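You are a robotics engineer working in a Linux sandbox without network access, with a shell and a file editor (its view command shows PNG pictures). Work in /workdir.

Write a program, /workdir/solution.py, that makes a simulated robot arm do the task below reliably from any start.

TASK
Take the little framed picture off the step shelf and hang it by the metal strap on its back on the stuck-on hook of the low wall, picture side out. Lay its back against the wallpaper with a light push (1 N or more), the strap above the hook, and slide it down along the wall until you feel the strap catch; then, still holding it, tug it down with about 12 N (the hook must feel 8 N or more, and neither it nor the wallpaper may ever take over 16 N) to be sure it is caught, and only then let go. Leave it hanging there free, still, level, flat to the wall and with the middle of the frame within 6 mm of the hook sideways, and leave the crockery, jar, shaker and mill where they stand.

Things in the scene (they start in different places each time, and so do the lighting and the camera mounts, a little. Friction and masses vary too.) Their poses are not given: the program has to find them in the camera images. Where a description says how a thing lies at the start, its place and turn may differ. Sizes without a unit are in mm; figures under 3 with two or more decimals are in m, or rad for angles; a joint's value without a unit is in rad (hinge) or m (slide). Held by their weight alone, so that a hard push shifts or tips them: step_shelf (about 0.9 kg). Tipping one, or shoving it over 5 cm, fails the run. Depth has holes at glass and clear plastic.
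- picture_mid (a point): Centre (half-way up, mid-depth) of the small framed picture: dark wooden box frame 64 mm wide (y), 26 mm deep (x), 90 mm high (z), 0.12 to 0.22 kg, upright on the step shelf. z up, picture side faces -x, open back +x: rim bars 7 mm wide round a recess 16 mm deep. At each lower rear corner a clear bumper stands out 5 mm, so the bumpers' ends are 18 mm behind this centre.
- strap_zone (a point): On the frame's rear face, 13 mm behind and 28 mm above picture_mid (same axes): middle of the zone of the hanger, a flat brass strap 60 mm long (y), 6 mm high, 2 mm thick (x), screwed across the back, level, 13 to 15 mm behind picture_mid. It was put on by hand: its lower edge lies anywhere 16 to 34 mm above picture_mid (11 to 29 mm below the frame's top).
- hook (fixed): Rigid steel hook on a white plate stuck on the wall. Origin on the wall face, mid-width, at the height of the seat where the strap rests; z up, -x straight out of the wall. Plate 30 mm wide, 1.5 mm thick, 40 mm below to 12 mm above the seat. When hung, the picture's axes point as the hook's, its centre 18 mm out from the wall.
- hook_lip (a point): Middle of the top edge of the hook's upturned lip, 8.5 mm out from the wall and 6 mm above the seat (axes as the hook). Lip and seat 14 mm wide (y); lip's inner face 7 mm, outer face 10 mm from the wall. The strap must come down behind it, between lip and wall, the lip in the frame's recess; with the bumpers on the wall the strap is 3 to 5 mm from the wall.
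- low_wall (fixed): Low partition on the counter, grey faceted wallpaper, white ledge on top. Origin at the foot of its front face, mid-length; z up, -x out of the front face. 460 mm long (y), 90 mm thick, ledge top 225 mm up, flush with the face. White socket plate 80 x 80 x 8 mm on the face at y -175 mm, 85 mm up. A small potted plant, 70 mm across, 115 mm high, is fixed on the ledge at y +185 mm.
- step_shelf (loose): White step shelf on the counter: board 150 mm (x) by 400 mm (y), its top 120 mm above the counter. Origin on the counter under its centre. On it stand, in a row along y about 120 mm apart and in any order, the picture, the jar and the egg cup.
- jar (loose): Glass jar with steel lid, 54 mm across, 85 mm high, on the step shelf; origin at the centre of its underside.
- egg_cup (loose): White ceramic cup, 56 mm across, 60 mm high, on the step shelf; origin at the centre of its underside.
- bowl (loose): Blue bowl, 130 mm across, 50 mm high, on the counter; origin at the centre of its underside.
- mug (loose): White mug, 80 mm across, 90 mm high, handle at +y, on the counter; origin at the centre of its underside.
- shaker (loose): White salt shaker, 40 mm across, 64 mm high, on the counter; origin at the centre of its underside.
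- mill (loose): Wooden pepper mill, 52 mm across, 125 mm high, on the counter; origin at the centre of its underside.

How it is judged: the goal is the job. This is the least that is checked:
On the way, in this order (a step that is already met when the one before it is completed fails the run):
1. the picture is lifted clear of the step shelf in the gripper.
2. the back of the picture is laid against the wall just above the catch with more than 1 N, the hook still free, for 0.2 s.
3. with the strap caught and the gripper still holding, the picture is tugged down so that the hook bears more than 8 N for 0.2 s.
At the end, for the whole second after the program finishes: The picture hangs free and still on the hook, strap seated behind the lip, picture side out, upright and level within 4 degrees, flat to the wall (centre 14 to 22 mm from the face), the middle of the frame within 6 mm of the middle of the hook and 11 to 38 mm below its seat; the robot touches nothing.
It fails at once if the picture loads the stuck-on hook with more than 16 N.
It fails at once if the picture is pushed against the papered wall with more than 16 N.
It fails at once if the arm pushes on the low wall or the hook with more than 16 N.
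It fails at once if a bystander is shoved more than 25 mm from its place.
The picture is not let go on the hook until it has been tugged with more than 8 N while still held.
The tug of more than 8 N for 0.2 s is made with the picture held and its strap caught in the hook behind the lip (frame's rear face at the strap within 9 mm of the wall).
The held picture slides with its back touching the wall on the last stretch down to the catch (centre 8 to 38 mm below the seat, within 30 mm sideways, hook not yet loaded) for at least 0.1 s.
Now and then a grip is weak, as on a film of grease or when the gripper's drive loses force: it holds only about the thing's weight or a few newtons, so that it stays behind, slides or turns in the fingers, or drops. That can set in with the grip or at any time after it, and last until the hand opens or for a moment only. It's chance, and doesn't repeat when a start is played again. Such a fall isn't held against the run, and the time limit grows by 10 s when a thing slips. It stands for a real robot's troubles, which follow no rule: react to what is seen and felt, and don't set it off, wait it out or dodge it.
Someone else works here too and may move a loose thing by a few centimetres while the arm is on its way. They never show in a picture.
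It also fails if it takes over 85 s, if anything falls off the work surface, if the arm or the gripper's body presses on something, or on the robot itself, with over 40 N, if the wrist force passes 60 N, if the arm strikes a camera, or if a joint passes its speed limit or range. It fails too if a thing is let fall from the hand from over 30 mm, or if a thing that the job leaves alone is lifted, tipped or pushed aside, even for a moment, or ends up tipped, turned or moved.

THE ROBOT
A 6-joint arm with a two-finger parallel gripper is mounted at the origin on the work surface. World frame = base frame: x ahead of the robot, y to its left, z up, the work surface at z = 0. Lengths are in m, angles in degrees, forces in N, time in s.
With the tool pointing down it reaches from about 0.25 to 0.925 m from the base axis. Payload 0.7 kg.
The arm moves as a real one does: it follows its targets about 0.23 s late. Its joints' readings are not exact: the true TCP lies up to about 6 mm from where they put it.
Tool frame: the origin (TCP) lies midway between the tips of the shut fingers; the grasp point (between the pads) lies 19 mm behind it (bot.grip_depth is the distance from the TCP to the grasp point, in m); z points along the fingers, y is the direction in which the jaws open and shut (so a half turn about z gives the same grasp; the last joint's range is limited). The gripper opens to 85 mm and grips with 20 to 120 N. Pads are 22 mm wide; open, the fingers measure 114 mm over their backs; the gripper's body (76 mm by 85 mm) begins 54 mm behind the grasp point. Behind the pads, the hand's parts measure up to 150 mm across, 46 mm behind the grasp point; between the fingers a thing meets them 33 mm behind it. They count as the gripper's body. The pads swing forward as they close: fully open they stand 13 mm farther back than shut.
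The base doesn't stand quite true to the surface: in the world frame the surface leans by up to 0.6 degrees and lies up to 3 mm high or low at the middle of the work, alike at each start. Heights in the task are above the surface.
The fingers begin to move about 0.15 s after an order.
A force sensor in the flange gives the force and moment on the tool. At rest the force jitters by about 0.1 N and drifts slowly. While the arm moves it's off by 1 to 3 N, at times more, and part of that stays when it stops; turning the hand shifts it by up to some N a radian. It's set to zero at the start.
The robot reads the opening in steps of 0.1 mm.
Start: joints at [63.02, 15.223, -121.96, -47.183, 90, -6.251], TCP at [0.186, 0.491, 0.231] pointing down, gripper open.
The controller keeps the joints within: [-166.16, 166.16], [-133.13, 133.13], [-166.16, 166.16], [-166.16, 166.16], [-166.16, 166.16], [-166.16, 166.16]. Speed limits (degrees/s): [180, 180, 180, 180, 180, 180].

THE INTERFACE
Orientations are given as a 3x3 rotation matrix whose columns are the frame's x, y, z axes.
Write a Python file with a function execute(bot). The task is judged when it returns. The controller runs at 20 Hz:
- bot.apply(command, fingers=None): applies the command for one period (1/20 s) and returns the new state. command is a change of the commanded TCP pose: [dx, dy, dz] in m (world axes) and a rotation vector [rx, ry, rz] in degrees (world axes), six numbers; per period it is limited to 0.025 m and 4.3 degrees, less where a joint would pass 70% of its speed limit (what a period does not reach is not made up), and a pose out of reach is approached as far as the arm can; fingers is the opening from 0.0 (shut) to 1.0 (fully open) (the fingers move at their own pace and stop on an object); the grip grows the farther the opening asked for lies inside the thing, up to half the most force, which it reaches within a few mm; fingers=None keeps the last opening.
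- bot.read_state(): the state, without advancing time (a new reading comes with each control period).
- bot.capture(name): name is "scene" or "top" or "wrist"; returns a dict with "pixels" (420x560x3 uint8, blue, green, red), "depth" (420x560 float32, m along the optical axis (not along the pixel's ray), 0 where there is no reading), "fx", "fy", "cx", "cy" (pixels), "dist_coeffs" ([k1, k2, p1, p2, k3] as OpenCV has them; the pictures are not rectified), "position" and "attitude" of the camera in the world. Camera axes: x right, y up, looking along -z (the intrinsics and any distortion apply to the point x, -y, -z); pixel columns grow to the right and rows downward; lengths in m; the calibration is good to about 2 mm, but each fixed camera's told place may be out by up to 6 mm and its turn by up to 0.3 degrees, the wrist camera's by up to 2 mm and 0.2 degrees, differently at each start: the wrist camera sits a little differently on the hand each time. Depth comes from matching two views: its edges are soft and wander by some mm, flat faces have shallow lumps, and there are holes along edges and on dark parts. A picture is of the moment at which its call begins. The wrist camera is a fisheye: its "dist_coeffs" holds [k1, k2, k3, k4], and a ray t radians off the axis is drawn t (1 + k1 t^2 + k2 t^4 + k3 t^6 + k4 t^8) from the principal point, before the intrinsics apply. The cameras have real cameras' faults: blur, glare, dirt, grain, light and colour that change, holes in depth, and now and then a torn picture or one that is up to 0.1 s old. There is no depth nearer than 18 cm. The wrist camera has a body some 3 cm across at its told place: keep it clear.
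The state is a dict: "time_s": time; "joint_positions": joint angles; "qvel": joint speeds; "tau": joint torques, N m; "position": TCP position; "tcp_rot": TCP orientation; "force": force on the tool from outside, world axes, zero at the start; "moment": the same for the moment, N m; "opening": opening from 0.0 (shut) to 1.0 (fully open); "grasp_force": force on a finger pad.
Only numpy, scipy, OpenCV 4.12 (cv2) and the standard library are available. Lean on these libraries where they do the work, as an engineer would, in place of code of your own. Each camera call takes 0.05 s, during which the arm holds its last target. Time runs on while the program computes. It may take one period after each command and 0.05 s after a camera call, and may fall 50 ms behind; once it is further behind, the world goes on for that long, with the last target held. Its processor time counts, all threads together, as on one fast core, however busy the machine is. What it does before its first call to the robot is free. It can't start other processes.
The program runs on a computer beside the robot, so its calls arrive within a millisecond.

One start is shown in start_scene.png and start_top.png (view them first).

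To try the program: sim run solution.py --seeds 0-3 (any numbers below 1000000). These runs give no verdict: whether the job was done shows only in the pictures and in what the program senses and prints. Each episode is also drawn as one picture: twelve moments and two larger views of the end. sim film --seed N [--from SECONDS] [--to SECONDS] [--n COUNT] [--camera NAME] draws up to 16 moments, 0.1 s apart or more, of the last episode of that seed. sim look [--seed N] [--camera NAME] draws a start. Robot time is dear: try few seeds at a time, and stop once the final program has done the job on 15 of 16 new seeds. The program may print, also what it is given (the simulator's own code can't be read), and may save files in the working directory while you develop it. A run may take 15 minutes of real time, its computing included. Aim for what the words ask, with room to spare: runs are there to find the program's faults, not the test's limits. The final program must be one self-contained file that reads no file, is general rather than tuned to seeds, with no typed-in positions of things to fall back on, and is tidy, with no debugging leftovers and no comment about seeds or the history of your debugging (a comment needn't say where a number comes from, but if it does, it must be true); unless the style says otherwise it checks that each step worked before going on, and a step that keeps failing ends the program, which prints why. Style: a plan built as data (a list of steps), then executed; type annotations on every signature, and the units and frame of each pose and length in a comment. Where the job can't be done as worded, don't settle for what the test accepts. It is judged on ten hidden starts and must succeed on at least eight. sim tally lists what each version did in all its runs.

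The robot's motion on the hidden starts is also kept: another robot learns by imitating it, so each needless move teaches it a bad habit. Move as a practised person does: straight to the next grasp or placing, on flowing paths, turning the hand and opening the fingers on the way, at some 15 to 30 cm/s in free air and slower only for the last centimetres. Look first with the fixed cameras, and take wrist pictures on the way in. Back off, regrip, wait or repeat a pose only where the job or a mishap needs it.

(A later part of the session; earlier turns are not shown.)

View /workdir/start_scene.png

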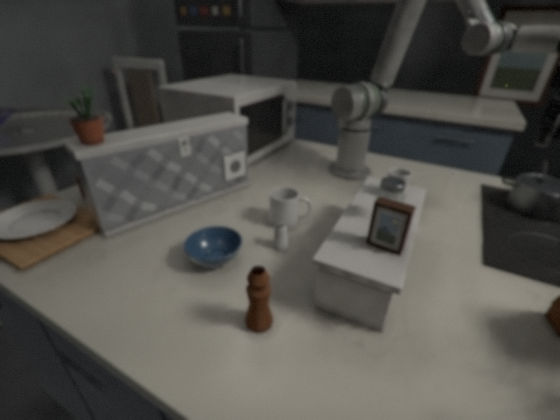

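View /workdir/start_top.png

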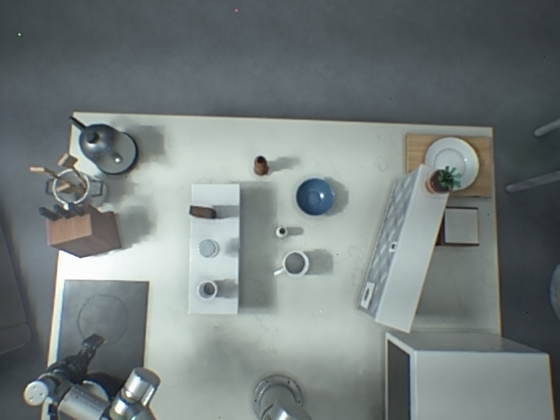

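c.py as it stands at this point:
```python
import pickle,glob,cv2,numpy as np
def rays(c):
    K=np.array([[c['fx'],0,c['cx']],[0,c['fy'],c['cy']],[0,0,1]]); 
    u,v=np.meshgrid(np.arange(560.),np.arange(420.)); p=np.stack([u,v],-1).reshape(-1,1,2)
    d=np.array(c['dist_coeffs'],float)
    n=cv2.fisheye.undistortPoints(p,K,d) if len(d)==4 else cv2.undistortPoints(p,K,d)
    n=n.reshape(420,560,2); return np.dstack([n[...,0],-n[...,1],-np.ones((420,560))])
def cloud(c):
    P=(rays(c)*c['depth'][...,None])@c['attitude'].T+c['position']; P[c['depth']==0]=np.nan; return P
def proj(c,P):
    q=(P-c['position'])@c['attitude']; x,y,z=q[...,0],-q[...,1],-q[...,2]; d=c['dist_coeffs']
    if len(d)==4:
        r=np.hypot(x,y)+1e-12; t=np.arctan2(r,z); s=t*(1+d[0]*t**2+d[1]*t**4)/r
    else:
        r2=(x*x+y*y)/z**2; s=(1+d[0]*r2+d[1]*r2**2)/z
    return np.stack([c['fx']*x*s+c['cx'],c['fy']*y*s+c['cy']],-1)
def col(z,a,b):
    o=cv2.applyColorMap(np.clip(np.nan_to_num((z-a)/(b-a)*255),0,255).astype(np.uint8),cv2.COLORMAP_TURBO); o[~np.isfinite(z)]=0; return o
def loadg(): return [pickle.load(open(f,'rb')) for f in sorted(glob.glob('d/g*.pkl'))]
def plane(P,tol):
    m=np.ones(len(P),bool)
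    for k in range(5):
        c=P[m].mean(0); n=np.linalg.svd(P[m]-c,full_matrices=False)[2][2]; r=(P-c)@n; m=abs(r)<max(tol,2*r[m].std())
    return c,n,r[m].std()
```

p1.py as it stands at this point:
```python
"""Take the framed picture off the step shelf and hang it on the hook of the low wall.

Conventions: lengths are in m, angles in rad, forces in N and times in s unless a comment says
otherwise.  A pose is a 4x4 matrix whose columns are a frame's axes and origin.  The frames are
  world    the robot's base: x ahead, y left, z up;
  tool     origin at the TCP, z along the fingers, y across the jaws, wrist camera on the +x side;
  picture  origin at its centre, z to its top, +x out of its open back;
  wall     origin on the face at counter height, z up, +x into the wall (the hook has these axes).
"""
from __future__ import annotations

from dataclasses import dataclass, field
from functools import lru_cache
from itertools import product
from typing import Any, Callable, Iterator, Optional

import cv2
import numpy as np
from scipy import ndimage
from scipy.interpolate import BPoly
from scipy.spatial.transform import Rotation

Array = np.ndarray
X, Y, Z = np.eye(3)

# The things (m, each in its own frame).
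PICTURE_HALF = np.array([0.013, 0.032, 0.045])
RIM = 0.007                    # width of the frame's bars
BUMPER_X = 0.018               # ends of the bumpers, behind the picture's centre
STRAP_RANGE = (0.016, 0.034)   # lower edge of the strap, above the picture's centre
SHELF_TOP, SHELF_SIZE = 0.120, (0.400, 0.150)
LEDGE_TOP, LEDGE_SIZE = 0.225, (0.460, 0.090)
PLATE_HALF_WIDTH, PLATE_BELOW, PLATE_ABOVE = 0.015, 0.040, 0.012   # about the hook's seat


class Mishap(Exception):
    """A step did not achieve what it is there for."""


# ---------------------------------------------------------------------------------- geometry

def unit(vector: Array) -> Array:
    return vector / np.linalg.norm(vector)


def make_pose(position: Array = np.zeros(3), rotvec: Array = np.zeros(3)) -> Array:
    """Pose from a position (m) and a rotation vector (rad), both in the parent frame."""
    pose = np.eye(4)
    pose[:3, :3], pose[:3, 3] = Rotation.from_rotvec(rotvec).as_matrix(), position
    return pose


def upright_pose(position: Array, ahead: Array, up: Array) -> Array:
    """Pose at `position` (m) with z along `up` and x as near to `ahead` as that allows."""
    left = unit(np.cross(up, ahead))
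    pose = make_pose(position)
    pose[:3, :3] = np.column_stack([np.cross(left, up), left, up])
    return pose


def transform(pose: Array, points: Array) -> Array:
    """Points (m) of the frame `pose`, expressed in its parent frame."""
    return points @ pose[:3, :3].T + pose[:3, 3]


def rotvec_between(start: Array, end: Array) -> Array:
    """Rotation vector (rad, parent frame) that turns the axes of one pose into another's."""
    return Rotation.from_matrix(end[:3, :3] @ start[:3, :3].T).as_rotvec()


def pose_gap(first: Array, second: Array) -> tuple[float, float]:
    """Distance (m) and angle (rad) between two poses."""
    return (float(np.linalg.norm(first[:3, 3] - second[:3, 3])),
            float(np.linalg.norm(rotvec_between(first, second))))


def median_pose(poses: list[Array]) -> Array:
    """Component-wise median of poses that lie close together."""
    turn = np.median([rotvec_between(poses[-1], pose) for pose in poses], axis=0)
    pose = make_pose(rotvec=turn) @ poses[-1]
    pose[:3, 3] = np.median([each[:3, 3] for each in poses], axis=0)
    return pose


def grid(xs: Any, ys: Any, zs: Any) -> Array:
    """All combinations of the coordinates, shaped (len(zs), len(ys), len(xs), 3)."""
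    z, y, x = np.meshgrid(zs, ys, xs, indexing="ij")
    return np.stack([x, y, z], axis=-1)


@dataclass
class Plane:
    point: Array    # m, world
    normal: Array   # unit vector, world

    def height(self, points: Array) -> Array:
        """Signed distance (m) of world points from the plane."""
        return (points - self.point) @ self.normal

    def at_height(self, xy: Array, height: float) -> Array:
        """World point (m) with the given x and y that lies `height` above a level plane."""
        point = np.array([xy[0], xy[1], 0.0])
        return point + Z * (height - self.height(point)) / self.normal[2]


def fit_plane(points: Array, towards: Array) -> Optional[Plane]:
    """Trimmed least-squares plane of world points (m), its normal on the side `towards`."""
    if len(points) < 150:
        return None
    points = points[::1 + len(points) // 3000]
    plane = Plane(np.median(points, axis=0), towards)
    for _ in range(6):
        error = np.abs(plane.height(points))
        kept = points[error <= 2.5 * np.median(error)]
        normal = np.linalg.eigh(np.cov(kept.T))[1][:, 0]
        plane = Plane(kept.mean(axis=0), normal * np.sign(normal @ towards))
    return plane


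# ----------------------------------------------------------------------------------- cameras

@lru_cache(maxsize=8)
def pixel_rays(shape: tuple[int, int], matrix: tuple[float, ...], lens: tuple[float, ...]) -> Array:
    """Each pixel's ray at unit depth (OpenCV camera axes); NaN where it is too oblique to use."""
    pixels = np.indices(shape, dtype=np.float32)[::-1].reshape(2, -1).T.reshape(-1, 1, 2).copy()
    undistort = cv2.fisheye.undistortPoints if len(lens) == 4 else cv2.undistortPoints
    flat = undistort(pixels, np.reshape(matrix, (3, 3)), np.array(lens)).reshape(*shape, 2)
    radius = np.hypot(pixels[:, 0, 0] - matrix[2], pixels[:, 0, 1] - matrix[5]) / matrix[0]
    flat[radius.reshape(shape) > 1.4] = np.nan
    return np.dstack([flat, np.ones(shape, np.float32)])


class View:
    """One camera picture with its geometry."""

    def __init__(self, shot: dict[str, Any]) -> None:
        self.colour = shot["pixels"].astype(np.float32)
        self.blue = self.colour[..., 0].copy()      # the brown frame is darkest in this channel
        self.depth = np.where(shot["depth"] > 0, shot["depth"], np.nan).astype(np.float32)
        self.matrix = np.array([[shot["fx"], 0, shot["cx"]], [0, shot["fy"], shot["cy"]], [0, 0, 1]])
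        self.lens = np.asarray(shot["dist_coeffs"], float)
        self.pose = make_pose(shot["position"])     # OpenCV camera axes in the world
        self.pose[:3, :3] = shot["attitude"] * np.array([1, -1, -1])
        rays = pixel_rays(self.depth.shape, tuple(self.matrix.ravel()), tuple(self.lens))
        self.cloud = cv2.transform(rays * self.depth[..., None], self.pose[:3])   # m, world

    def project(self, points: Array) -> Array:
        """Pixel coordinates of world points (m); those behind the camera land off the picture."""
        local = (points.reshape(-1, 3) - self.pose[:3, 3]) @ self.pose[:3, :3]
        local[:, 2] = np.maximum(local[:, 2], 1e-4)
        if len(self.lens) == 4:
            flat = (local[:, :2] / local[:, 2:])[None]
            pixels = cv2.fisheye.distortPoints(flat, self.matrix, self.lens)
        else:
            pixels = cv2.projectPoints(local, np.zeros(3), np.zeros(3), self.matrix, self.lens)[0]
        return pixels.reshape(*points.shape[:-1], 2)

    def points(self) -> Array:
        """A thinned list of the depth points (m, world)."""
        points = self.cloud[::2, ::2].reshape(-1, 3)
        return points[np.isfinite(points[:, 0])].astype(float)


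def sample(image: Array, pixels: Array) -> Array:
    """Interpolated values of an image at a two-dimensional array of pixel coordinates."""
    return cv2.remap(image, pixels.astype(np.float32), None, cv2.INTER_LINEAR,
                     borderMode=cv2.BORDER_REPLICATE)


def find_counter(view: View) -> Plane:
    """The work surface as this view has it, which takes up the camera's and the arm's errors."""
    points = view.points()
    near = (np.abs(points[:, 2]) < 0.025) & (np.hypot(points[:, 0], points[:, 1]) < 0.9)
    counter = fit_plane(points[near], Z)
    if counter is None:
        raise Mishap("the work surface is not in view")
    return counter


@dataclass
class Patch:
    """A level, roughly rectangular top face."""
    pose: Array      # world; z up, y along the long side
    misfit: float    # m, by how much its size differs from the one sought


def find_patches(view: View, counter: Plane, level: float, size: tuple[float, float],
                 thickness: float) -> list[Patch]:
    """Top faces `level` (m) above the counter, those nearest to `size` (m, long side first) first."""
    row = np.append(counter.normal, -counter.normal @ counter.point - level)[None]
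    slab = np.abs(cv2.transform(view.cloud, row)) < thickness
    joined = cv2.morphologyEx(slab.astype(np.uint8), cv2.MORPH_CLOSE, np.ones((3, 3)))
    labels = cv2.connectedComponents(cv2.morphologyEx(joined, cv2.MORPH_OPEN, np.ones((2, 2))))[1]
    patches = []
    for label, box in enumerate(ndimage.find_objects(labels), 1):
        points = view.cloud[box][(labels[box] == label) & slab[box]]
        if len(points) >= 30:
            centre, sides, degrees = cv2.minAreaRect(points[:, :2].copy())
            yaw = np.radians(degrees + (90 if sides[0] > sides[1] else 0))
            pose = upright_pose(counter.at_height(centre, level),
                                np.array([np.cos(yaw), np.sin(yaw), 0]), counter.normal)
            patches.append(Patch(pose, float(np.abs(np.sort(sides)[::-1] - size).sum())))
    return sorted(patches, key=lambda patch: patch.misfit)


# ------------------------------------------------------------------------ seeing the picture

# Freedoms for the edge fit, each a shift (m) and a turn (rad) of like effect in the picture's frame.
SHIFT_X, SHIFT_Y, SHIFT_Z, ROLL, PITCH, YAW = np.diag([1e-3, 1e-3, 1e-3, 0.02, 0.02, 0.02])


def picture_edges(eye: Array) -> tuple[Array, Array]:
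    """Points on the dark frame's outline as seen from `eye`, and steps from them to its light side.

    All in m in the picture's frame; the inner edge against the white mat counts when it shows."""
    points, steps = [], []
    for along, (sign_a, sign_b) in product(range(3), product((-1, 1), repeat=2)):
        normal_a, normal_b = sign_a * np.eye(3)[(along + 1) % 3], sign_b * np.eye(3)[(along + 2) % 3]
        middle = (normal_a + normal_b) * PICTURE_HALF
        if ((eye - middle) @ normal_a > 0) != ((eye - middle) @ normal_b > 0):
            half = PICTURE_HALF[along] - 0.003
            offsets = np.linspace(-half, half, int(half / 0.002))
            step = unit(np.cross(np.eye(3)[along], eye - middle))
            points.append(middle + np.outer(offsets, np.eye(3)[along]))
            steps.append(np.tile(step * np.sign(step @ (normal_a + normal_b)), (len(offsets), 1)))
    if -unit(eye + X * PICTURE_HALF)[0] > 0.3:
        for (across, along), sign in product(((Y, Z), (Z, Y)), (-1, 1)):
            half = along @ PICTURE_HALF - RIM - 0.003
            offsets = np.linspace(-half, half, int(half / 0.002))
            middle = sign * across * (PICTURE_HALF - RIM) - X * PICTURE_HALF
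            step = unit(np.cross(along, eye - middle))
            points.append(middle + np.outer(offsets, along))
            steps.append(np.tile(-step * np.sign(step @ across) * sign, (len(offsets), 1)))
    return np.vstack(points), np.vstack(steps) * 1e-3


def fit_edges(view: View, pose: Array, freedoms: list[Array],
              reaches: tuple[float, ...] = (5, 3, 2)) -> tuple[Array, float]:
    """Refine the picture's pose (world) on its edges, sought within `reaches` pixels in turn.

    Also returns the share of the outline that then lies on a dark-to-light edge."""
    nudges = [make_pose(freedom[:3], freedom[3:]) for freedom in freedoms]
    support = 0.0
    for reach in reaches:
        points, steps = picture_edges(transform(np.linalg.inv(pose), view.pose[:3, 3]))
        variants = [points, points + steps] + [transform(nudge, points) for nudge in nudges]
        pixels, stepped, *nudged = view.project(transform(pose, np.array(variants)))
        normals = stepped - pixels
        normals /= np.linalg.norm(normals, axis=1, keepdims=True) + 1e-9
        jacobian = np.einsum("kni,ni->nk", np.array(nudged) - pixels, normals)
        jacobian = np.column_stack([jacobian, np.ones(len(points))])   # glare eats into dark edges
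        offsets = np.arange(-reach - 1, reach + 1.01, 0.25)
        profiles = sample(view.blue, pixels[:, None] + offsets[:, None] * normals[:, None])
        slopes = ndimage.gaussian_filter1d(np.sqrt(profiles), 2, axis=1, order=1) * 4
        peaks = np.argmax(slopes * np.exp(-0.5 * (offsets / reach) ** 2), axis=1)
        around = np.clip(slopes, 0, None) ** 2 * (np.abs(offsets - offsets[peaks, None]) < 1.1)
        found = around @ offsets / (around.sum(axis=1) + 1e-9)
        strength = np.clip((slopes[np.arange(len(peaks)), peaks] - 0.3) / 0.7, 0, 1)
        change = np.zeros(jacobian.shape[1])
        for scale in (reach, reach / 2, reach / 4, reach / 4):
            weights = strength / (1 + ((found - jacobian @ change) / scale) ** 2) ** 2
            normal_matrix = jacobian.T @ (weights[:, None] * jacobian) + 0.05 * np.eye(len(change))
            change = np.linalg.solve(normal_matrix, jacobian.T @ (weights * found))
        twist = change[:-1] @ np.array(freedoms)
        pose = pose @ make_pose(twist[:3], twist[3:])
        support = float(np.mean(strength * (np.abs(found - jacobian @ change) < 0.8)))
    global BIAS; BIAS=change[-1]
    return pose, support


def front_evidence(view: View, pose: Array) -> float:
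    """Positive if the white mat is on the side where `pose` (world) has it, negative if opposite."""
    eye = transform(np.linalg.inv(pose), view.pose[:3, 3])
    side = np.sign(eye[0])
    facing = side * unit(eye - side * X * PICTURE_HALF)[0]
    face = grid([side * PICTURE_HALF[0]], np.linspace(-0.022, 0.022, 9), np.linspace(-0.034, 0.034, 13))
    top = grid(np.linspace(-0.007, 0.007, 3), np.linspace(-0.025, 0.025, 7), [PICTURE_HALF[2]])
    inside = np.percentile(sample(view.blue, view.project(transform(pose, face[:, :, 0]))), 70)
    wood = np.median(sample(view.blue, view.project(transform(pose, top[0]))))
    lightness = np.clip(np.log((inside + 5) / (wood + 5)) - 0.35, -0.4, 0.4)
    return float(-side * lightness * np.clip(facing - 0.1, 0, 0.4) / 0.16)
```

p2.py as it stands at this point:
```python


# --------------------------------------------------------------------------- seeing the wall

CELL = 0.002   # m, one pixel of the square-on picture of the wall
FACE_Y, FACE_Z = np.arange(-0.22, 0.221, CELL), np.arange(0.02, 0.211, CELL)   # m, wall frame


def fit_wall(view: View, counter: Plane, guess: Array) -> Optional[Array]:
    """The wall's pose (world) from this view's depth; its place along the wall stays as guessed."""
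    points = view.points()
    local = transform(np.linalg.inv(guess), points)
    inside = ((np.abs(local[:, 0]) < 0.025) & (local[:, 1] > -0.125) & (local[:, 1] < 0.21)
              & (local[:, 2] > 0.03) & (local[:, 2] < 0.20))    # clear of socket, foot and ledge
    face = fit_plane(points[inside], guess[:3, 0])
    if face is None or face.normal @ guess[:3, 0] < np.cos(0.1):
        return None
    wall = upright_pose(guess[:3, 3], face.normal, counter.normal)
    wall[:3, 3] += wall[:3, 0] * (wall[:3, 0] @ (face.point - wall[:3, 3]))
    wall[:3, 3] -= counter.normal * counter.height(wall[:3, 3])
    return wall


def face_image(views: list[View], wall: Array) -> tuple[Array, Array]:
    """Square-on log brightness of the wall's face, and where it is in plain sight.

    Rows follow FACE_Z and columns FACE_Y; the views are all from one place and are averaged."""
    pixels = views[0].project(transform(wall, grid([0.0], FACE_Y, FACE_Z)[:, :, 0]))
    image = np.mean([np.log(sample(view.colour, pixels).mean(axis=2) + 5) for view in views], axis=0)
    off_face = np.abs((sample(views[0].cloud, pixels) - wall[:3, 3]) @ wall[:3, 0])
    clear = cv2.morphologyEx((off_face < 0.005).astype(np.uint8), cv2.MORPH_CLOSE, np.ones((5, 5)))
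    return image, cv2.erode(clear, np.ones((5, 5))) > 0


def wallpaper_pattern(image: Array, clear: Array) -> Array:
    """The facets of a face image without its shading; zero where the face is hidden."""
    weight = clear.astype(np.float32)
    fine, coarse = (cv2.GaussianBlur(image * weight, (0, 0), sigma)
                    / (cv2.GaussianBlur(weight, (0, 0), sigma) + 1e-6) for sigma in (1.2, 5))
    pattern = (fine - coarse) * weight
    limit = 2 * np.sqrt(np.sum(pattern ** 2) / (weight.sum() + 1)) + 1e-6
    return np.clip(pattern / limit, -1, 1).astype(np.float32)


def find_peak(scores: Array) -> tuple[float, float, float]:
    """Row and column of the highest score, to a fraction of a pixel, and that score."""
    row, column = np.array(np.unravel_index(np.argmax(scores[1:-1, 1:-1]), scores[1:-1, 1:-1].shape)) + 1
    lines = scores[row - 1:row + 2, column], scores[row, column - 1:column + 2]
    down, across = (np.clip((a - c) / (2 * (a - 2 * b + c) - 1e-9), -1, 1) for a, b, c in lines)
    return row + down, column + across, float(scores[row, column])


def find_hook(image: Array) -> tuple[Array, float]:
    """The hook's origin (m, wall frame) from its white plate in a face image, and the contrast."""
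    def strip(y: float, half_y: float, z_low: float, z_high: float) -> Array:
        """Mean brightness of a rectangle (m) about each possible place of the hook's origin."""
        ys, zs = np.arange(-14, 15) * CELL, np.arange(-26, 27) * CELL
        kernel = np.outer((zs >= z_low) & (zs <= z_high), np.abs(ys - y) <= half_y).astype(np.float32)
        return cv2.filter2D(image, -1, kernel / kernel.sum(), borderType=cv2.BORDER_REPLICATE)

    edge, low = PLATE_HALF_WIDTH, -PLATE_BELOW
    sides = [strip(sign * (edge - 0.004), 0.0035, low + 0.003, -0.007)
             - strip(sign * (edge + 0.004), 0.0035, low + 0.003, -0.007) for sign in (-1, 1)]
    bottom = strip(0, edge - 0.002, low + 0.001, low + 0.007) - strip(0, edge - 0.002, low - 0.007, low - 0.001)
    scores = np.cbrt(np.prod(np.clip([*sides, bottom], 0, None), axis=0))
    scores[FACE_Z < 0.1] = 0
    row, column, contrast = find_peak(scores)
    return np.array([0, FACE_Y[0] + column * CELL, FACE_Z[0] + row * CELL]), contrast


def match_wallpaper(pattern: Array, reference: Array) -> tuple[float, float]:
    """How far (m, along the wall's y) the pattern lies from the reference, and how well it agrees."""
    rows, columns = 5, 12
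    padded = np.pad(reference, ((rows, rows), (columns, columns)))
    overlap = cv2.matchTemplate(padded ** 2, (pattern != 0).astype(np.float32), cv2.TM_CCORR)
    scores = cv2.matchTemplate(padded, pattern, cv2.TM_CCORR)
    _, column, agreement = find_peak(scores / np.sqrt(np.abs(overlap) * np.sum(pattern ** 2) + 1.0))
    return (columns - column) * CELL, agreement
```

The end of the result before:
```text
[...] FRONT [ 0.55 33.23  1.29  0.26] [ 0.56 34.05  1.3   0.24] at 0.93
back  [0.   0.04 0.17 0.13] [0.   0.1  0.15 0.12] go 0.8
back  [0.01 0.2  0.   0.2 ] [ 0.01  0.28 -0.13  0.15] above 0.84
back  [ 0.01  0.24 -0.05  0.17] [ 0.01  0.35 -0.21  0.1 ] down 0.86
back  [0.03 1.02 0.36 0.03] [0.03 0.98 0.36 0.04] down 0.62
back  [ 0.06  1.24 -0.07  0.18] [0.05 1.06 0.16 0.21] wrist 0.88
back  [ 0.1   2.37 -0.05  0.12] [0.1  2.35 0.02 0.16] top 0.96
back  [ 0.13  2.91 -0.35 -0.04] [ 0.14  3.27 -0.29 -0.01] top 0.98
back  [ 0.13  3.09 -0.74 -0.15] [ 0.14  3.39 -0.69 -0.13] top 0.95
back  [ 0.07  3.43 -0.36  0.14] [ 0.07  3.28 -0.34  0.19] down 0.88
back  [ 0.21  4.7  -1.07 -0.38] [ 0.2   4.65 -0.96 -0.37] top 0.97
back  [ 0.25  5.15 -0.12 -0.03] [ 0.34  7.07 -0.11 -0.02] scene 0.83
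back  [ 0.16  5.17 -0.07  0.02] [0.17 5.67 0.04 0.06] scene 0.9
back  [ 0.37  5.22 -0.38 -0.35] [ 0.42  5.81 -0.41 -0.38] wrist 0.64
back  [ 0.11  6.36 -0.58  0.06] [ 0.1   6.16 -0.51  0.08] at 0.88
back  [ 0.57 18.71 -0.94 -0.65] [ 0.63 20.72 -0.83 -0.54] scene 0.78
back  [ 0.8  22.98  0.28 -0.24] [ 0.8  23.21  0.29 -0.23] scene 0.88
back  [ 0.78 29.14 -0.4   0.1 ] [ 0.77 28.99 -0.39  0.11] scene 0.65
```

```bash
cd /workdir; python3 - <<'E'
s=open('p1.py').read()
s=s.replace("    global BIAS; BIAS=change[-1]\n","")
s=s[:s.index('def front_evidence')]+'''def face_colours(view: View, pose: Array, x: float, zs: Array) -> tuple[Array, Array]:
    """Log colours inside the rim at depth `x` and heights `zs` (m, picture frame), and their pixels."""
    pixels = view.project(transform(pose, grid([x], np.linspace(-0.021, 0.021, 9), zs)[:, :, 0]))
    return np.log(sample(view.colour, pixels).reshape(-1, 3) + 5), pixels.reshape(-1, 2)


def front_evidence(view: View, pose: Array) -> float:
    """From 1 if the picture side is where `pose` (world) has it to -1 if it is opposite.

    The picture side is lighter and less brown than the wood; the open back is neither."""
    side = np.sign(transform(np.linalg.inv(pose), view.pose[:3, 3])[0])
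    face, pixels = face_colours(view, pose, side * PICTURE_HALF[0], np.linspace(-0.034, 0.034, 13))
    up = np.eye(3)[np.argmax(np.abs(pose[2, :3]))] * np.sign(pose[2, :3])     # the side facing the sky
    if up[0]:
        bars = grid([side * PICTURE_HALF[0]], [-0.0285, 0.0285], np.linspace(-0.035, 0.035, 10))[:, :, 0]
    else:
        along = np.abs(np.cross(up, X))
        bars = up * PICTURE_HALF + np.outer(np.linspace(-0.024, 0.024, 20), along)[None]
    wood = np.log(sample(view.colour, view.project(transform(pose, bars))).reshape(-1, 3) + 5)
    lighter = np.percentile(face[:, 0], 60) - np.median(wood[:, 0])
    less_brown = np.median(wood[:, 2] - wood[:, 0]) - np.median(face[:, 2] - face[:, 0])
    breadth = min(cv2.minAreaRect(pixels.astype(np.float32))[1])   # pixels
    return float(-side * np.clip((lighter + less_brown - 0.35) / 0.5, -1, 1) * np.clip((breadth - 2) / 6, 0, 1))


def top_evidence(view: View, pose: Array) -> float:
    """Positive if the picture's top is where `pose` (world) has it, negative if it is opposite.

    From the front the painted sky is bluer than the ground; from behind the strap spans the recess."""
    eye = transform(np.linalg.inv(pose), view.pose[:3, 3])
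    facing = unit(eye)[0]
    if facing < 0:
        sky, ground = (face_colours(view, pose, -PICTURE_HALF[0], sign * np.linspace(0.016, 0.026, 5))[0]
                       for sign in (1, -1))
        return float(-facing * np.clip((np.median(sky[:, 0]) - np.median(ground[:, 0])) / 0.3, -1, 1))
    local = transform(np.linalg.inv(pose), view.cloud.reshape(-1, 3))
    local = local[(np.abs(local[:, 0] - 0.013) < 0.007) & (np.abs(local[:, 1]) < 0.018)]
    upper, lower = (np.sum(np.abs(local[:, 2] - z) < 0.010) for z in (0.025, -0.025))
    return float(facing * (upper - lower) / (upper + lower + 10))


def turned(pose: Array, axis: Array) -> Array:
    """The pose after half a turn about one of its own axes."""
    return pose @ make_pose(rotvec=axis * np.pi)


def nearest_twin(pose: Array, like: Array) -> Array:
    """Of the four poses in which the frame fills the same space, the one most like `like`."""
    return min([pose] + [turned(pose, axis) for axis in (X, Y, Z)], key=lambda twin: pose_gap(twin, like)[1])


@dataclass(frozen=True)
class Rest:
    """A way for the picture to rest on a level support."""
    height: float                    # m, of its top face above the support
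    footprint: tuple[float, float]   # m, of that face, long side first
    turn: tuple[float, float, float]  # rad, rotation vector from the face's axes to the picture's


STANDING = Rest(0.090, (0.064, 0.026), (0, 0, 0))
ON_SIDE = Rest(0.064, (0.090, 0.026), (np.pi / 2, 0, 0))
FLAT = Rest(0.027, (0.090, 0.064), tuple(2 * np.pi / 3 * unit(-np.ones(3))))


@dataclass
class Sighting:
    pose: Array      # world
    rest: Rest
    support: float   # m, height above the counter of what it rests on
    quality: float   # share of the outline found in the picture, less the misfit of its size


def refine_resting(view: View, counter: Plane, pose: Array, rest: Rest, support: float) -> Sighting:
    """Fit a resting picture on its edges from `pose` (world), keeping it level and on its support."""
    vertical = int(np.argmax(np.abs(pose[2, :3])))
    pose, quality = fit_edges(view, pose, [SHIFT_X, SHIFT_Y, SHIFT_Z, (ROLL, PITCH, YAW)[vertical]], (3, 2))
    axis = pose[:3, vertical] * np.sign(pose[2, vertical])
    level = make_pose(rotvec=np.cross(axis, counter.normal)) @ pose
    level[:3, 3] = counter.at_height(pose[:3, 3], support + rest.height - PICTURE_HALF[vertical])
    return Sighting(level, rest, support, quality * (abs(level[2, 3] - pose[2, 3]) < 0.05))


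def sight_picture(view: View, counter: Plane, rest: Rest, support: float,
                  near: Array, radius: float) -> Optional[Sighting]:
    """The picture resting in this way within `radius` (m) of `near` (m, world), if the view shows it."""
    sightings = []
    for patch in find_patches(view, counter, support + rest.height, rest.footprint, 0.010):
        if patch.misfit < 0.025 and np.linalg.norm(patch.pose[:2, 3] - near[:2]) < radius:
            pose = patch.pose @ make_pose(-Z * min(rest.height / 2, rest.height - 0.013), np.array(rest.turn))
            if front_evidence(view, pose) < 0:
                pose = turned(pose, Z)
            sightings.append(refine_resting(view, counter, pose, rest, support))
            sightings[-1].quality -= 10 * patch.misfit
    return max((each for each in sightings if each.quality > 0.35), key=lambda each: each.quality, default=None)
'''
s=s.replace("import BPoly","import BSpline")
open('p1.py','w').write(s)
s=open('p2.py').read()
a=s.index('def face_image'); b=s.index("    off_face")
s=s[:a]+'''def face_image(view: View, wall: Array, x: float = 0.0) -> tuple[Array, Array]:
    """Square-on log brightness of the wall at depth `x` (m, wall frame), and where it is in sight.

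    Rows follow FACE_Z and columns FACE_Y."""
    pixels = view.project(transform(wall, grid([x], FACE_Y, FACE_Z)[:, :, 0]))
    image = np.log(sample(view.colour, pixels).mean(axis=2) + 5)
'''+s[b:].replace('views[0]','view')
open('p2.py','w').write(s)
E
cat > p3.py <<'E'


# ----------------------------------------------------------------------------------- the arm

PERIOD = 0.05                                # s
WRIST_OFFSET, WRIST_LENGTH = 0.0572, 0.2158  # m, wrist centre: beside the arm's plane, behind the TCP
LAST_JOINT_LIMIT = np.radians(156)           # leaves room for corrections on the way
OPEN, GRIP = 1.0, 0.62                       # openings; GRIP lies 11 mm inside the frame's width
CRUISE, ACCELERATION, TURN_RATE = 0.25, 0.6, np.radians(68)   # m/s, m/s^2, rad/s


def outer_joints(tool: Array) -> tuple[float, float]:
    """Angles (rad) of the first and the last joint for a tool pose (world)."""
    wrist = tool[:3, 3] - WRIST_LENGTH * tool[:3, 2]
    first = np.arctan2(wrist[1], wrist[0]) - np.arcsin(WRIST_OFFSET / np.hypot(wrist[0], wrist[1]))
    across = np.array([-np.sin(first), np.cos(first), 0.0])
    return float(first), float(-np.arctan2(across @ tool[:3, 0], -across @ tool[:3, 1]))


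def step_towards(start: Array, end: Array, distance: float, angle: float) -> Array:
    """The pose on the way from `start` to `end`, at most `distance` (m) and `angle` (rad) on."""
    far, wide = pose_gap(start, end)
    share = min(1.0, distance / (far + 1e-12), angle / (wide + 1e-12))
    pose = make_pose(rotvec=share * rotvec_between(start, end)) @ start
    pose[:3, 3] = start[:3, 3] + share * (end[:3, 3] - start[:3, 3])
    return pose


class Arm:
    """The robot, with the pose last commanded (`target`, world) and its latest state."""

    def __init__(self, bot: Any) -> None:
        self.bot = bot
        self.state = bot.read_state()
        self.target = self.pose
        self.fingers = OPEN

    @property
    def pose(self) -> Array:
        """The tool's pose (world) as the joints read it."""
        pose = make_pose(self.state["position"])
        pose[:3, :3] = self.state["tcp_rot"]
        return pose

    @property
    def time(self) -> float:
        return self.bot.read_state()["time_s"]

    @property
    def wrench(self) -> Array:
        """Force (N) and moment (N m) on the tool, world axes."""
        return np.concatenate([self.state["force"], self.state["moment"]])

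    def command(self, pose: Array) -> None:
        """Head for a tool pose (world) for one period, no faster than the controller carries out."""
        pose = step_towards(self.target, pose, 0.024, np.radians(4.2))
        spin = abs(outer_joints(pose)[1] - outer_joints(self.target)[1])
        if spin > np.radians(5.5):
            pose = step_towards(self.target, pose, 0.024, pose_gap(self.target, pose)[1] * np.radians(5.5) / spin)
        change = np.concatenate([pose[:3, 3] - self.target[:3, 3], np.degrees(rotvec_between(self.target, pose))])
        self.state, self.target = self.bot.apply(change, self.fingers), pose

    def shift(self, offset: Array) -> None:
        """Move the target by `offset` (m, world) in one period."""
        self.command(make_pose(offset) @ self.target)

    def wait(self, duration: float) -> None:
        for _ in range(round(duration / PERIOD)):
            self.command(self.target)

    def look(self, camera: str) -> View:
        return View(self.bot.capture(camera))

    def glide(self, route: Callable[[Array], list[Array]], goal: Callable[[], Array],
              end_speed: float = 0.02, cruise: float = CRUISE, last_stretch: float = 0.05) -> Iterator[float]:
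        """Follow a smooth path to a goal (tool pose, world) that may be corrected on the way.

        `route` gives the corners (m, world) to be rounded for a goal.  The hand has finished turning
        `last_stretch` (m) before the end.  After each period this yields the length left (m)."""
        start, aim = self.target, goal()
        shares = np.linspace(0, 1, 120)
        progress, clock = 0.0, self.time - PERIOD
        while progress < 1 or pose_gap(self.target, aim)[0] > 1e-4 or pose_gap(self.target, aim)[1] > 1e-3:
            aim = step_towards(aim, goal(), 0.006, 0.04)
            corners = np.array([start[:3, 3], *route(aim), aim[:3, 3]])
            degree = min(2, len(corners) - 1)
            knots = np.pad(np.linspace(0, 1, len(corners) - degree + 1), degree, mode="edge")
            points = BSpline(knots, corners, degree)(shares)
            pieces = np.linalg.norm(np.diff(points, axis=0), axis=1) + 1e-7
            length = np.append(0, np.cumsum(pieces))

            # Turn about the vertical the way that keeps the last joint in range, and tilt the rest.
            (first, last), (first_end, last_end) = outer_joints(start), outer_joints(aim)
            yaw = (first_end - first) - (last_end - last)
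            tilt = rotvec_between(start, make_pose(rotvec=-Z * yaw) @ aim)
            begin = min(last_stretch, 0.2 * length[-1])
            phase = np.clip((length - begin) / max(length[-1] - begin - last_stretch, 0.6 * length[-1]), 0, 1)
            turn = phase - np.sin(2 * np.pi * phase) / (4 * np.pi)

            middle = length[1:] - pieces / 2
            speed = np.sqrt(np.minimum(0.03 ** 2 + 2 * ACCELERATION * middle,
                                       end_speed ** 2 + ACCELERATION * (length[-1] - middle)))
            turning = np.diff(turn) * np.linalg.norm(tilt + Z * yaw) / TURN_RATE
            times = np.append(0, np.cumsum(np.maximum(pieces / np.minimum(speed, cruise), turning)))

            elapsed, clock = min(self.time - clock, 2 * PERIOD), self.time
            left = length[-1] - np.interp(progress, shares, length)
            far, wide = pose_gap(aim, goal())
            if left > 0.12 or (far < 0.004 and wide < 0.05):    # near the end, corrections come first
                progress = float(np.interp(np.interp(progress, shares, times) + elapsed, times, shares))
            done = np.interp(progress, shares, turn)
            pose = make_pose(rotvec=Z * yaw * done) @ make_pose(rotvec=tilt * done) @ start
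            pose[:3, 3] = [np.interp(progress, shares, column) for column in points.T]
            self.command(pose)
            yield float(length[-1] - np.interp(progress, shares, length))

    def go(self, goal: Array, corners: list[Array], **pace: float) -> None:
        """Glide to a fixed tool pose round the given corners (m), all in the world frame."""
        for _ in self.glide(lambda aim: corners, lambda: goal, **pace):
            pass


# ----------------------------------------------------------------------------------- the job

LEAN = np.radians(15)                        # of the hand towards the picture side, to clear the wall
GRASP_POINT = np.array([-0.002, 0.0, 0.023])  # m, picture frame
LIFT = 0.125          # m, takes the picture's foot over the jar
LAY_GAP = 0.007       # m, between bumpers and wall where feeling for the wall begins
LAY_HEIGHT = 0.004    # m, picture's centre above the seat there: any strap clears the lip
TOP_OUT = np.radians(0.6)   # lean of the picture's top from the wall; the push takes it up
PUSH, TUG = 2.8, 12.5       # N; TUG includes the little that the wallpaper's friction takes
PUSH_LEVER = 0.21     # m, from the force sensor down to the bumpers
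CREEP, SLIDE = 0.003, 0.005   # m/s; the arm's lag turns each mm/s at a contact into 1 to 2 N
STIFFNESS = 7000.0    # N/m, of arm and grip against the hook
ATTEMPTS = 4


@dataclass
class Job:
    """What is known about the scene.  Poses are in the world frame unless noted."""
    arm: Arm
    shelf: Array = field(init=False)         # pose of the shelf's board
    wall: Array = field(init=False)          # pose of the wall in the scene camera
    wallpaper: Array = field(init=False)     # its pattern in the scene camera
    hook_on_wall: Array = field(init=False)  # m, wall frame
    hook: Array = field(init=False)          # best estimate of the hook's pose
    picture: Sighting = field(init=False)    # where the picture last rested
    front_votes: float = 0.0                 # for that pose having front and back the right way round
    home: Array = field(init=False)          # pose in which it stood on the shelf
    camera: Array = field(init=False)        # wrist camera's pose in the tool frame
    held: Optional[Array] = None             # picture's pose in the tool frame while it is held
    held_look: Array = field(init=False)     # the same as the edge fit first saw it
    doubts: int = 0                          # pictures in a row that showed it moved in the fingers
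    tare: Array = field(init=False)          # N and N m, wrench with the picture hanging free in the hand


def grasp_in_picture(job: Job, camera_side: int, lean: float = LEAN, point: Array = GRASP_POINT) -> Array:
    """Tool pose (picture frame) across the width, from above, leaning to the picture side.

    `camera_side` is 1 for the wrist camera over the picture's back and -1 for over its front."""
    pose = make_pose(point, -Y * lean) @ make_pose(rotvec=(X if camera_side > 0 else Y) * np.pi)
    return pose @ make_pose(Z * job.arm.bot.grip_depth)


def lay_start(job: Job) -> Array:
    """The picture's pose (world) just off the wall and above the hook."""
    bumpers = np.array([BUMPER_X, 0, -PICTURE_HALF[2]])
    return (job.hook @ make_pose(np.array([-LAY_GAP, 0, LAY_HEIGHT - PICTURE_HALF[2]]), -Y * TOP_OUT)
            @ make_pose(-bumpers))


def held_in_hook_frame(job: Job) -> Array:
    """Centre of the held picture (m, hook frame)."""
    return (np.linalg.inv(job.hook) @ job.arm.pose @ job.held)[:3, 3]


def vote_on_front(job: Job, view: View, seen: Optional[Sighting]) -> None:
    """Add what a sighting says about front and back, and turn the estimate round if outvoted."""
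    if seen is not None:
        job.front_votes += front_evidence(view, nearest_twin(seen.pose, job.picture.pose))
    if job.front_votes < 0:
        job.picture.pose, job.front_votes = turned(job.picture.pose, Z), -job.front_votes


def survey(job: Job) -> None:
    """Find shelf, picture, wall and hook with the fixed cameras."""
    top, scene = job.arm.look("top"), job.arm.look("scene")
    top_counter, scene_counter = find_counter(top), find_counter(scene)
    boards = find_patches(top, top_counter, SHELF_TOP, SHELF_SIZE, 0.014)
    ledges = find_patches(top, top_counter, LEDGE_TOP, LEDGE_SIZE, 0.012)
    if not boards or not ledges or max(boards[0].misfit, ledges[0].misfit) > 0.08:
        raise Mishap("the shelf or the wall is not in the top view")
    job.shelf, ledge = boards[0].pose, ledges[0].pose
    if ledge[:3, 0] @ (job.shelf[:3, 3] - ledge[:3, 3]) > 0:
        ledge = turned(ledge, Z)
    wall = fit_wall(scene, scene_counter, ledge @ make_pose(np.array([-LEDGE_SIZE[1] / 2, 0, -LEDGE_TOP])))
    if wall is None:
        raise Mishap("the wall's face is not in the scene view")
    job.hook_on_wall, contrast = find_hook(face_image(scene, wall, -PLATE_THICKNESS)[0])
    if contrast < 0.05:
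        raise Mishap("no hook plate shows on the wall")
    job.wall, job.hook = wall, wall @ make_pose(job.hook_on_wall)
    job.wallpaper = wallpaper_pattern(*face_image(scene, wall))

    sightings = [(view, sight_picture(view, counter, STANDING, SHELF_TOP, job.shelf[:3, 3], 0.22))
                 for view, counter in ((top, top_counter), (scene, scene_counter))]
    found = [seen for _, seen in sightings if seen is not None]
    if not found:
        raise Mishap("the picture is not seen on the shelf")
    job.picture, job.front_votes = found[0], 0.0
    for view, seen in sightings:
        vote_on_front(job, view, seen)


def choose_camera_side(job: Job) -> int:
    """The way round of the hand that needs the least turning from here to the hook."""
    def turning(side: int) -> float:
        grasp = grasp_in_picture(job, side)
        now, pick, hang = (outer_joints(pose)[1] for pose in
                           (job.arm.target, job.picture.pose @ grasp, lay_start(job) @ grasp))
        return abs(pick - now) + abs(hang - pick) + 100 * (max(abs(pick), abs(hang)) > LAST_JOINT_LIMIT)
    return min((1, -1), key=turning)


def close_in(job: Job, grasp: Callable[[], Array]) -> None:
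    """Bring the open hand to a grasp (tool pose, world), following the picture with the wrist camera."""
    arm, fixes = job.arm, []
    start = arm.target[:3, 3]

    def route(aim: Array) -> list[Array]:
        above = aim[:3, 3] - 0.135 * aim[:3, 2]
        if np.linalg.norm(start[:2] - above[:2]) < 0.08:
            return [aim[:3, 3] - 0.06 * aim[:3, 2]]
        rise = start + 0.15 * (above - start)
        rise[2] = max(above[2], start[2], SHELF_TOP + 0.17)
        return [rise, above, aim[:3, 3] - 0.03 * aim[:3, 2]]

    def watch() -> None:
        view, known = arm.look("wrist"), job.picture
        counter = find_counter(view)
        seen = sight_picture(view, counter, known.rest, known.support, known.pose[:3, 3], 0.075)
        if seen is None and fixes:      # too near for depth
            seen = refine_resting(view, counter, known.pose, known.rest, known.support)
            seen = seen if seen.quality > 0.6 else None
        if seen is None:
            return
        pose = nearest_twin(seen.pose, known.pose)
        if pose_gap(view.pose, pose)[0] < 0.36 or pose_gap(pose, known.pose)[0] > 0.02:
            if fixes and pose_gap(pose, known.pose)[0] > 0.008:
                fixes.clear()
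            fixes.append(pose)
            known.pose = median_pose([nearest_twin(fix, pose) for fix in fixes[-3:]])
        vote_on_front(job, view, seen)

    arm.fingers = OPEN
    for tick, left in enumerate(arm.glide(route, grasp)):
        if tick % (6 if left > 0.2 else 3) == 2 and left > 0.02:
            watch()
        if left < 0.06 and not fixes:
            raise Mishap("the wrist camera does not find the picture")
    arm.wait(0.2)
    check = refine_resting(view := arm.look("wrist"), find_counter(view), job.picture.pose,
                           job.picture.rest, job.picture.support)
    if check.quality < 0.35:
        raise Mishap("the picture is not between the fingers")


def reach(job: Job) -> None:
    """Put the open fingers round the standing picture."""
    camera_direction = choose_camera_side(job) * job.picture.pose[:3, 0]
    close_in(job, lambda: job.picture.pose @ grasp_in_picture(
        job, int(np.sign(camera_direction @ job.picture.pose[:3, 0]))))


def look_at_held(job: Job, view: View, guess: Array, freedoms: list[Array]) -> tuple[Array, float]:
    """The held picture's pose (tool frame) refined from `guess`, and how well it fits."""
    tool = view.pose @ np.linalg.inv(job.camera)
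    pose, quality = fit_edges(view, tool @ guess, freedoms)
    return np.linalg.inv(tool) @ pose, quality


def grip(job: Job) -> None:
    """Close on the frame and note how it sits in the hand."""
    arm = job.arm
    arm.fingers = GRIP
    arm.wait(0.15)
    held = np.linalg.inv(arm.pose) @ job.picture.pose
    arm.wait(0.25)
    view = arm.look("wrist")
    if abs(arm.state["opening"] * 0.085 - 2 * PICTURE_HALF[1]) > 0.004:
        raise Mishap("the fingers did not close on the frame's width")
    job.camera = np.linalg.inv(arm.pose) @ view.pose
    job.held_look, quality = look_at_held(job, view, held, [SHIFT_X, SHIFT_Y, SHIFT_Z, PITCH, YAW])
    job.held, job.doubts = held, 0
    if quality > 0.5:     # the pads have centred and squared it
        moved = np.linalg.inv(held) @ job.held_look
        job.held = held @ make_pose(Y * moved[1, 3], Z * rotvec_between(np.eye(4), moved)[2])
    job.home = job.picture.pose


def check_grip(job: Job, view: Optional[View] = None) -> None:
    """Raise if the picture has left the fingers or, given a wrist view, has moved in them."""
    if job.arm.state["opening"] * 0.085 < 2 * PICTURE_HALF[1] - 0.006:
        raise Mishap("the picture has slipped out of the fingers")
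    if view is not None:
        pose, quality = look_at_held(job, view, job.held_look, [SHIFT_X, SHIFT_Z, PITCH])
        shift, turn = pose_gap(pose, job.held_look)
        job.doubts = job.doubts + 1 if shift > 0.006 or turn > 0.045 or quality < 0.3 else 0
        if job.doubts >= 2:
            raise Mishap("the picture has moved in the fingers")


def sight_hook(job: Job, view: View) -> Optional[Array]:
    """The hook's pose (world) from a wrist view, by way of the wallpaper, as the picture may hide it."""
    wall = fit_wall(view, find_counter(view), job.wall)
    if wall is None:
        return None
    image, clear = face_image(view, wall)
    offset, agreement = match_wallpaper(wallpaper_pattern(image, clear), job.wallpaper)
    if clear.mean() < 0.15 or agreement < 0.5:
        return None
    return wall @ make_pose(job.hook_on_wall + Y * offset)


def carry(job: Job) -> None:
    """Lift the picture and bring it to just before the wall, the strap above the hook."""
    arm, fixes = job.arm, []
    start = arm.target[:3, 3]

    def route(aim: Array) -> list[Array]:
        out = -job.hook[:3, 0]
        return [start + Z * 0.07, start + Z * LIFT, aim[:3, 3] + 0.15 * out + Z * 0.10,
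                aim[:3, 3] + 0.03 * out + Z * 0.02]

    for tick, left in enumerate(arm.glide(route, lambda: lay_start(job) @ np.linalg.inv(job.held), 0.01)):
        check_grip(job)
        if tick % (4 if left > 0.25 else 3) == 2 and left > 0.008:
            view = arm.look("wrist")
            check_grip(job, view)
            if left < 0.25 and (hook := sight_hook(job, view)) is not None:
                fixes.append(hook)
                job.hook = median_pose(fixes[-3:])
        if left < 0.03 and not fixes:
            raise Mishap("the wrist camera does not find the wall")


def loads(job: Job) -> tuple[float, float]:
    """How hard (N) the held picture is pushed off the wall, and how hard it is held up.

    The push is read from the moment, which is much steadier than the force."""
    wrench = job.arm.wrench - job.tare
    return float(wrench[3:] @ job.hook[:3, 1] / PUSH_LEVER), float(wrench[:3] @ job.hook[:3, 2])


def creep(job: Job, inward: float, downward: float) -> None:
    """Move for one period at these speeds (m/s) towards the wall and down it.

    The joints stick for some mm when reversed, so work at the wall only ever goes these two ways."""
    job.arm.shift(job.hook[:3, :3] @ np.array([inward, 0, -downward]) * PERIOD)
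    check_grip(job)


def lay(job: Job) -> None:
    """Feel for the wall, and press the picture's back lightly against it."""
    arm, wrenches = job.arm, []
    for _ in range(7):
        creep(job, 2 * CREEP, CREEP)
        wrenches.append(arm.wrench)
    job.tare = np.mean(wrenches[-4:], axis=0)
    while loads(job)[0] < 0.6:
        creep(job, CREEP, CREEP * 0.7)
        if held_in_hook_frame(job)[0] > -BUMPER_X + 0.006:
            raise Mishap("the wall is not felt where it was seen")
    touch = held_in_hook_frame(job)[0]
    steady = 0
    while steady < 5:
        push = loads(job)[0]
        steady = steady + 1 if push > 1.5 else 0
        creep(job, CREEP / 4 * (push < 1.8), CREEP * 0.7)
        if held_in_hook_frame(job)[0] > touch + 0.0015:
            raise Mishap("the picture gives way in the fingers")


def slide(job: Job) -> None:
    """Slide down the wall under a light push until the strap catches."""
    deepest = held_in_hook_frame(job)[0] + 0.001    # keeps the strap off the plate's top edge
    while True:
        push, lift = loads(job)
        centre = held_in_hook_frame(job)
        if lift > 1.8 + 0.4 * min(push, 6.0):
            break
        if centre[2] < -STRAP_RANGE[1] - 0.018:
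            raise Mishap("the strap did not catch")
        creep(job, np.clip(2e-4 * (PUSH - push), 0, CREEP / 4) * (centre[0] < deepest), SLIDE)
    if centre[2] > -STRAP_RANGE[0] + 0.005:
        raise Mishap("the picture caught too high for the strap to be in the hook")


def tug(job: Job) -> None:
    """Pull down until the hook has borne about 12 N for a moment."""
    lowest = held_in_hook_frame(job)[2] - 0.020
    under_way, borne = SLIDE * 0.2, 0     # m, commanded but not yet carried out; periods
    while borne < 8:
        lift = loads(job)[1]
        borne = borne + 1 if lift > TUG - 1.5 else 0
        step = float(np.clip(0.25 * ((TUG - lift) / STIFFNESS - under_way), 0, CREEP * PERIOD))
        under_way = 0.8 * under_way + step
        creep(job, 0.0, step / PERIOD)
        if held_in_hook_frame(job)[2] < lowest:
            raise Mishap("the tug does not build up")


def release(job: Job) -> None:
    """Let go and draw the hand back."""
    arm = job.arm
    job.picture = Sighting(arm.pose @ job.held, STANDING, 0.0, 1.0)
    arm.fingers, job.held = OPEN, None
    arm.wait(0.3)
    arm.go(arm.target @ make_pose(-Z * 0.07), [])
    arm.wait(0.3)


def inspect(job: Job) -> None:
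    """Check with the wrist camera that the picture hangs level and in the middle of the hook."""
    view = job.arm.look("wrist")
    pose, quality = fit_edges(view, job.picture.pose, [SHIFT_X, SHIFT_Y, SHIFT_Z, ROLL])
    local = np.linalg.inv(job.hook) @ pose
    roll = np.degrees(rotvec_between(np.eye(4), local)[0])
    print(f"hung {1e3 * local[1, 3]:+.1f} mm beside the hook's middle, {roll:+.1f} degrees from level", quality, local[:3,3])


@dataclass(frozen=True)
class Step:
    name: str
    action: Callable[[Job], None]


PLAN = [
    Step("survey the scene", survey),
    Step("reach for the picture", reach),
    Step("grip it", grip),
    Step("carry it to the wall", carry),
    Step("lay it against the wall", lay),
    Step("slide it down to the catch", slide),
    Step("tug it", tug),
    Step("let go", release),
    Step("check how it hangs", inspect),
]


def execute(bot: Any) -> None:
    cv2.setNumThreads(1)
    job = Job(Arm(bot))
    for step in PLAN:
        try:
            step.action(job)
        except Mishap as mishap:
            print(f"could not {step.name}: {mishap}")
            job.arm.wait(1); job.arm.look('wrist');job.arm.look('scene');job.arm.look('top')
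            return
E
sed -i 's/^PLATE_HALF_WIDTH, PLATE_BELOW, PLATE_ABOVE = .*/PLATE_HALF_WIDTH, PLATE_BELOW, PLATE_THICKNESS = 0.015, 0.040, 0.0015   # PLATE_BELOW: under the seat/' p1.py
cat > dev.py <<'E'
"""Development wrapper: runs solution.py and logs states and pictures to runs/."""
import sys, os, pickle, time, cv2, numpy as np, hashlib, traceback
sys.path.insert(0,'/workdir')
import solution as S
class Bot:
    def __init__(s,b): s.b=b; s.grip_depth=b.grip_depth; s.log=[]; s.caps=[]; s.tag=''; s.job=None; s.hack=None
    def read_state(s): return s.b.read_state()
    def apply(s,c,f=None):
        if s.hack: f=s.hack(s,f)
        st=s.b.apply(c,f); s.log.append(dict(st,tag=s.tag,target=s.job.arm.target if s.job else None,f=f)); return st
    def capture(s,n):
        st=s.b.read_state(); c=s.b.capture(n); s.caps.append(dict(c,name=n,tag=s.tag,state=st)); return c
def execute(bot,hack=None):
    B=Bot(bot); B.hack=hack; notes=[]; snaps=[]
    def wrap(step):
        def act(job):
            B.job=job; B.tag=step.action.__name__; t=bot.read_state()['time_s']
            try: step.action(job)
            finally:
                notes.append(f'{B.tag} {bot.read_state()["time_s"]-t:.1f}')
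                snaps.append((B.tag,bot.read_state()['time_s'],{k:pickle.loads(pickle.dumps(v.__dict__ if k=='picture' else v)) for k,v in job.__dict__.items() if k!='arm'}))
        return S.Step(step.name,act)
    for n in dir(S):
        v=getattr(S,n)
        if isinstance(v,list) and v and isinstance(v[0],S.Step): v[:]=[wrap(x) if x.action.__name__!='act' else x for x in v]
    try: S.execute(B)
    except BaseException: traceback.print_exc()
    try:
        B.tag='after'; B.capture('wrist'); B.capture('scene'); B.capture('top')
    except BaseException: pass
    p=B.caps[0]['position']; name=f'{int(time.time())%100000}_{int(abs(p[0])*1e4)%1000:03d}{int(abs(p[1])*1e4)%1000:03d}'
    print('RUN',name,' | '.join(notes))
    for i in range(0,len(B.caps),50):
        pickle.dump([dict(c,depth=(c['depth']*1e4).clip(0,65535).astype(np.uint16)) for c in B.caps[i:i+50]],open(f'/workdir/runs/{name}.c{i//50}','wb'))
    pickle.dump(dict(log=B.log,snaps=snaps),open(f'/workdir/runs/{name}.log','wb'))
E
mkdir -p runs; cat p1.py p2.py p3.py > solution.py
cat > t5.py <<'E'
from solution import *
import solution as S
from c import loadg
np.set_printoptions(precision=3,suppress=True,linewidth=200)
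print(make_pose(rotvec=np.array(FLAT.turn)).round(2),make_pose(rotvec=np.array(ON_SIDE.turn)).round(2))
class Fake:
    grip_depth=.0187
    def __init__(s,d): s.d=d; s.st=dict(d['state']); s.tr=[]
    def read_state(s): return s.st
    def capture(s,n): s.st['time_s']+=.05; return s.d[n][0]
    def apply(s,c,f):
        s.st=dict(s.st,time_s=s.st['time_s']+.05,position=s.st['position']+c[:3],tcp_rot=Rotation.from_rotvec(np.radians(c[3:])).as_matrix()@s.st['tcp_rot']); s.tr.append(np.r_[s.st['position'],c]); return s.st
for d in loadg():
    b=Fake(d); j=Job(Arm(b)); survey(j); side=choose_camera_side(j); g=grasp_in_picture(j,side)
    print(j.picture.pose[:3,3],np.degrees(np.arctan2(*j.picture.pose[1::-1,0])).round(),round(j.picture.quality,2),round(j.front_votes,2),side,np.degrees(outer_joints(j.picture.pose@g)),np.degrees(outer_joints(lay_start(j)@g)))
    G=j.picture.pose@g; j.arm.go(G,[G[:3,3]-.135*G[:3,2],G[:3,3]-.03*G[:3,2]]); t=b.st['time_s']; H=lay_start(j)@g
    j.arm.go(H,[G[:3,3]+Z*.07,G[:3,3]+Z*.125,H[:3,3]-.15*j.hook[:3,0]+Z*.1,H[:3,3]-.03*j.hook[:3,0]+Z*.02]); print(t,b.st['time_s']-t)
print(g)
E
python3 t5.py
```

```text
[[-0.  1.  0.  0.]
 [ 0. -0.  1.  0.]
 [ 1.  0. -0.  0.]
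 [ 0.  0.  0.  1.]] [[ 1.  0.  0.  0.]
 [ 0.  0. -1.  0.]
 [ 0.  1.  0.  0.]
 [ 0.  0.  0.  1.]]
[0.344 0.26  0.171] 73.0 0.78 0.65 1 [ 23.693 -48.733] [-24.285  88.392]
2.2 3.899999999999986
[0.619 0.196 0.171] -87.0 0.86 0.18 -1 [ 16.992 -75.876] [ -26.044 -103.085]
3.049999999999997 2.84999999999999
[0.563 0.358 0.17 ] -51.0 0.87 1.18 1 [31.855 82.357] [-26.273  85.095]
2.9499999999999975 3.399999999999988
[0.677 0.215 0.158] 89.0 0.7 0.56 1 [  8.604 -79.865] [-28.57   82.662]
3.2499999999999964 4.049999999999986
[0.628 0.117 0.163] -2.0 0.71 0.61 1 [5.879 7.631] [-22.206  74.779]
3.2499999999999964 2.6499999999999906
[0.639 0.297 0.165] 14.0 0.74 1.39 1 [20.729  6.803] [-20.97   85.642]
2.8999999999999977 3.2499999999999885
[0.434 0.289 0.173] -147.0 0.86 1.03 -1 [27.716 -5.239] [-21.389 -93.445]
2.3 3.2499999999999885
[0.572 0.224 0.167] -120.0 0.83 1.45 -1 [ 19.227 -39.88 ] [-20.717 -91.337]
2.849999999999998 2.7499999999999902
[[-0.966  0.     0.259  0.003]
 [ 0.     1.     0.     0.   ]
 [-0.259  0.    -0.966  0.005]
 [ 0.     0.     0.     1.   ]]
```

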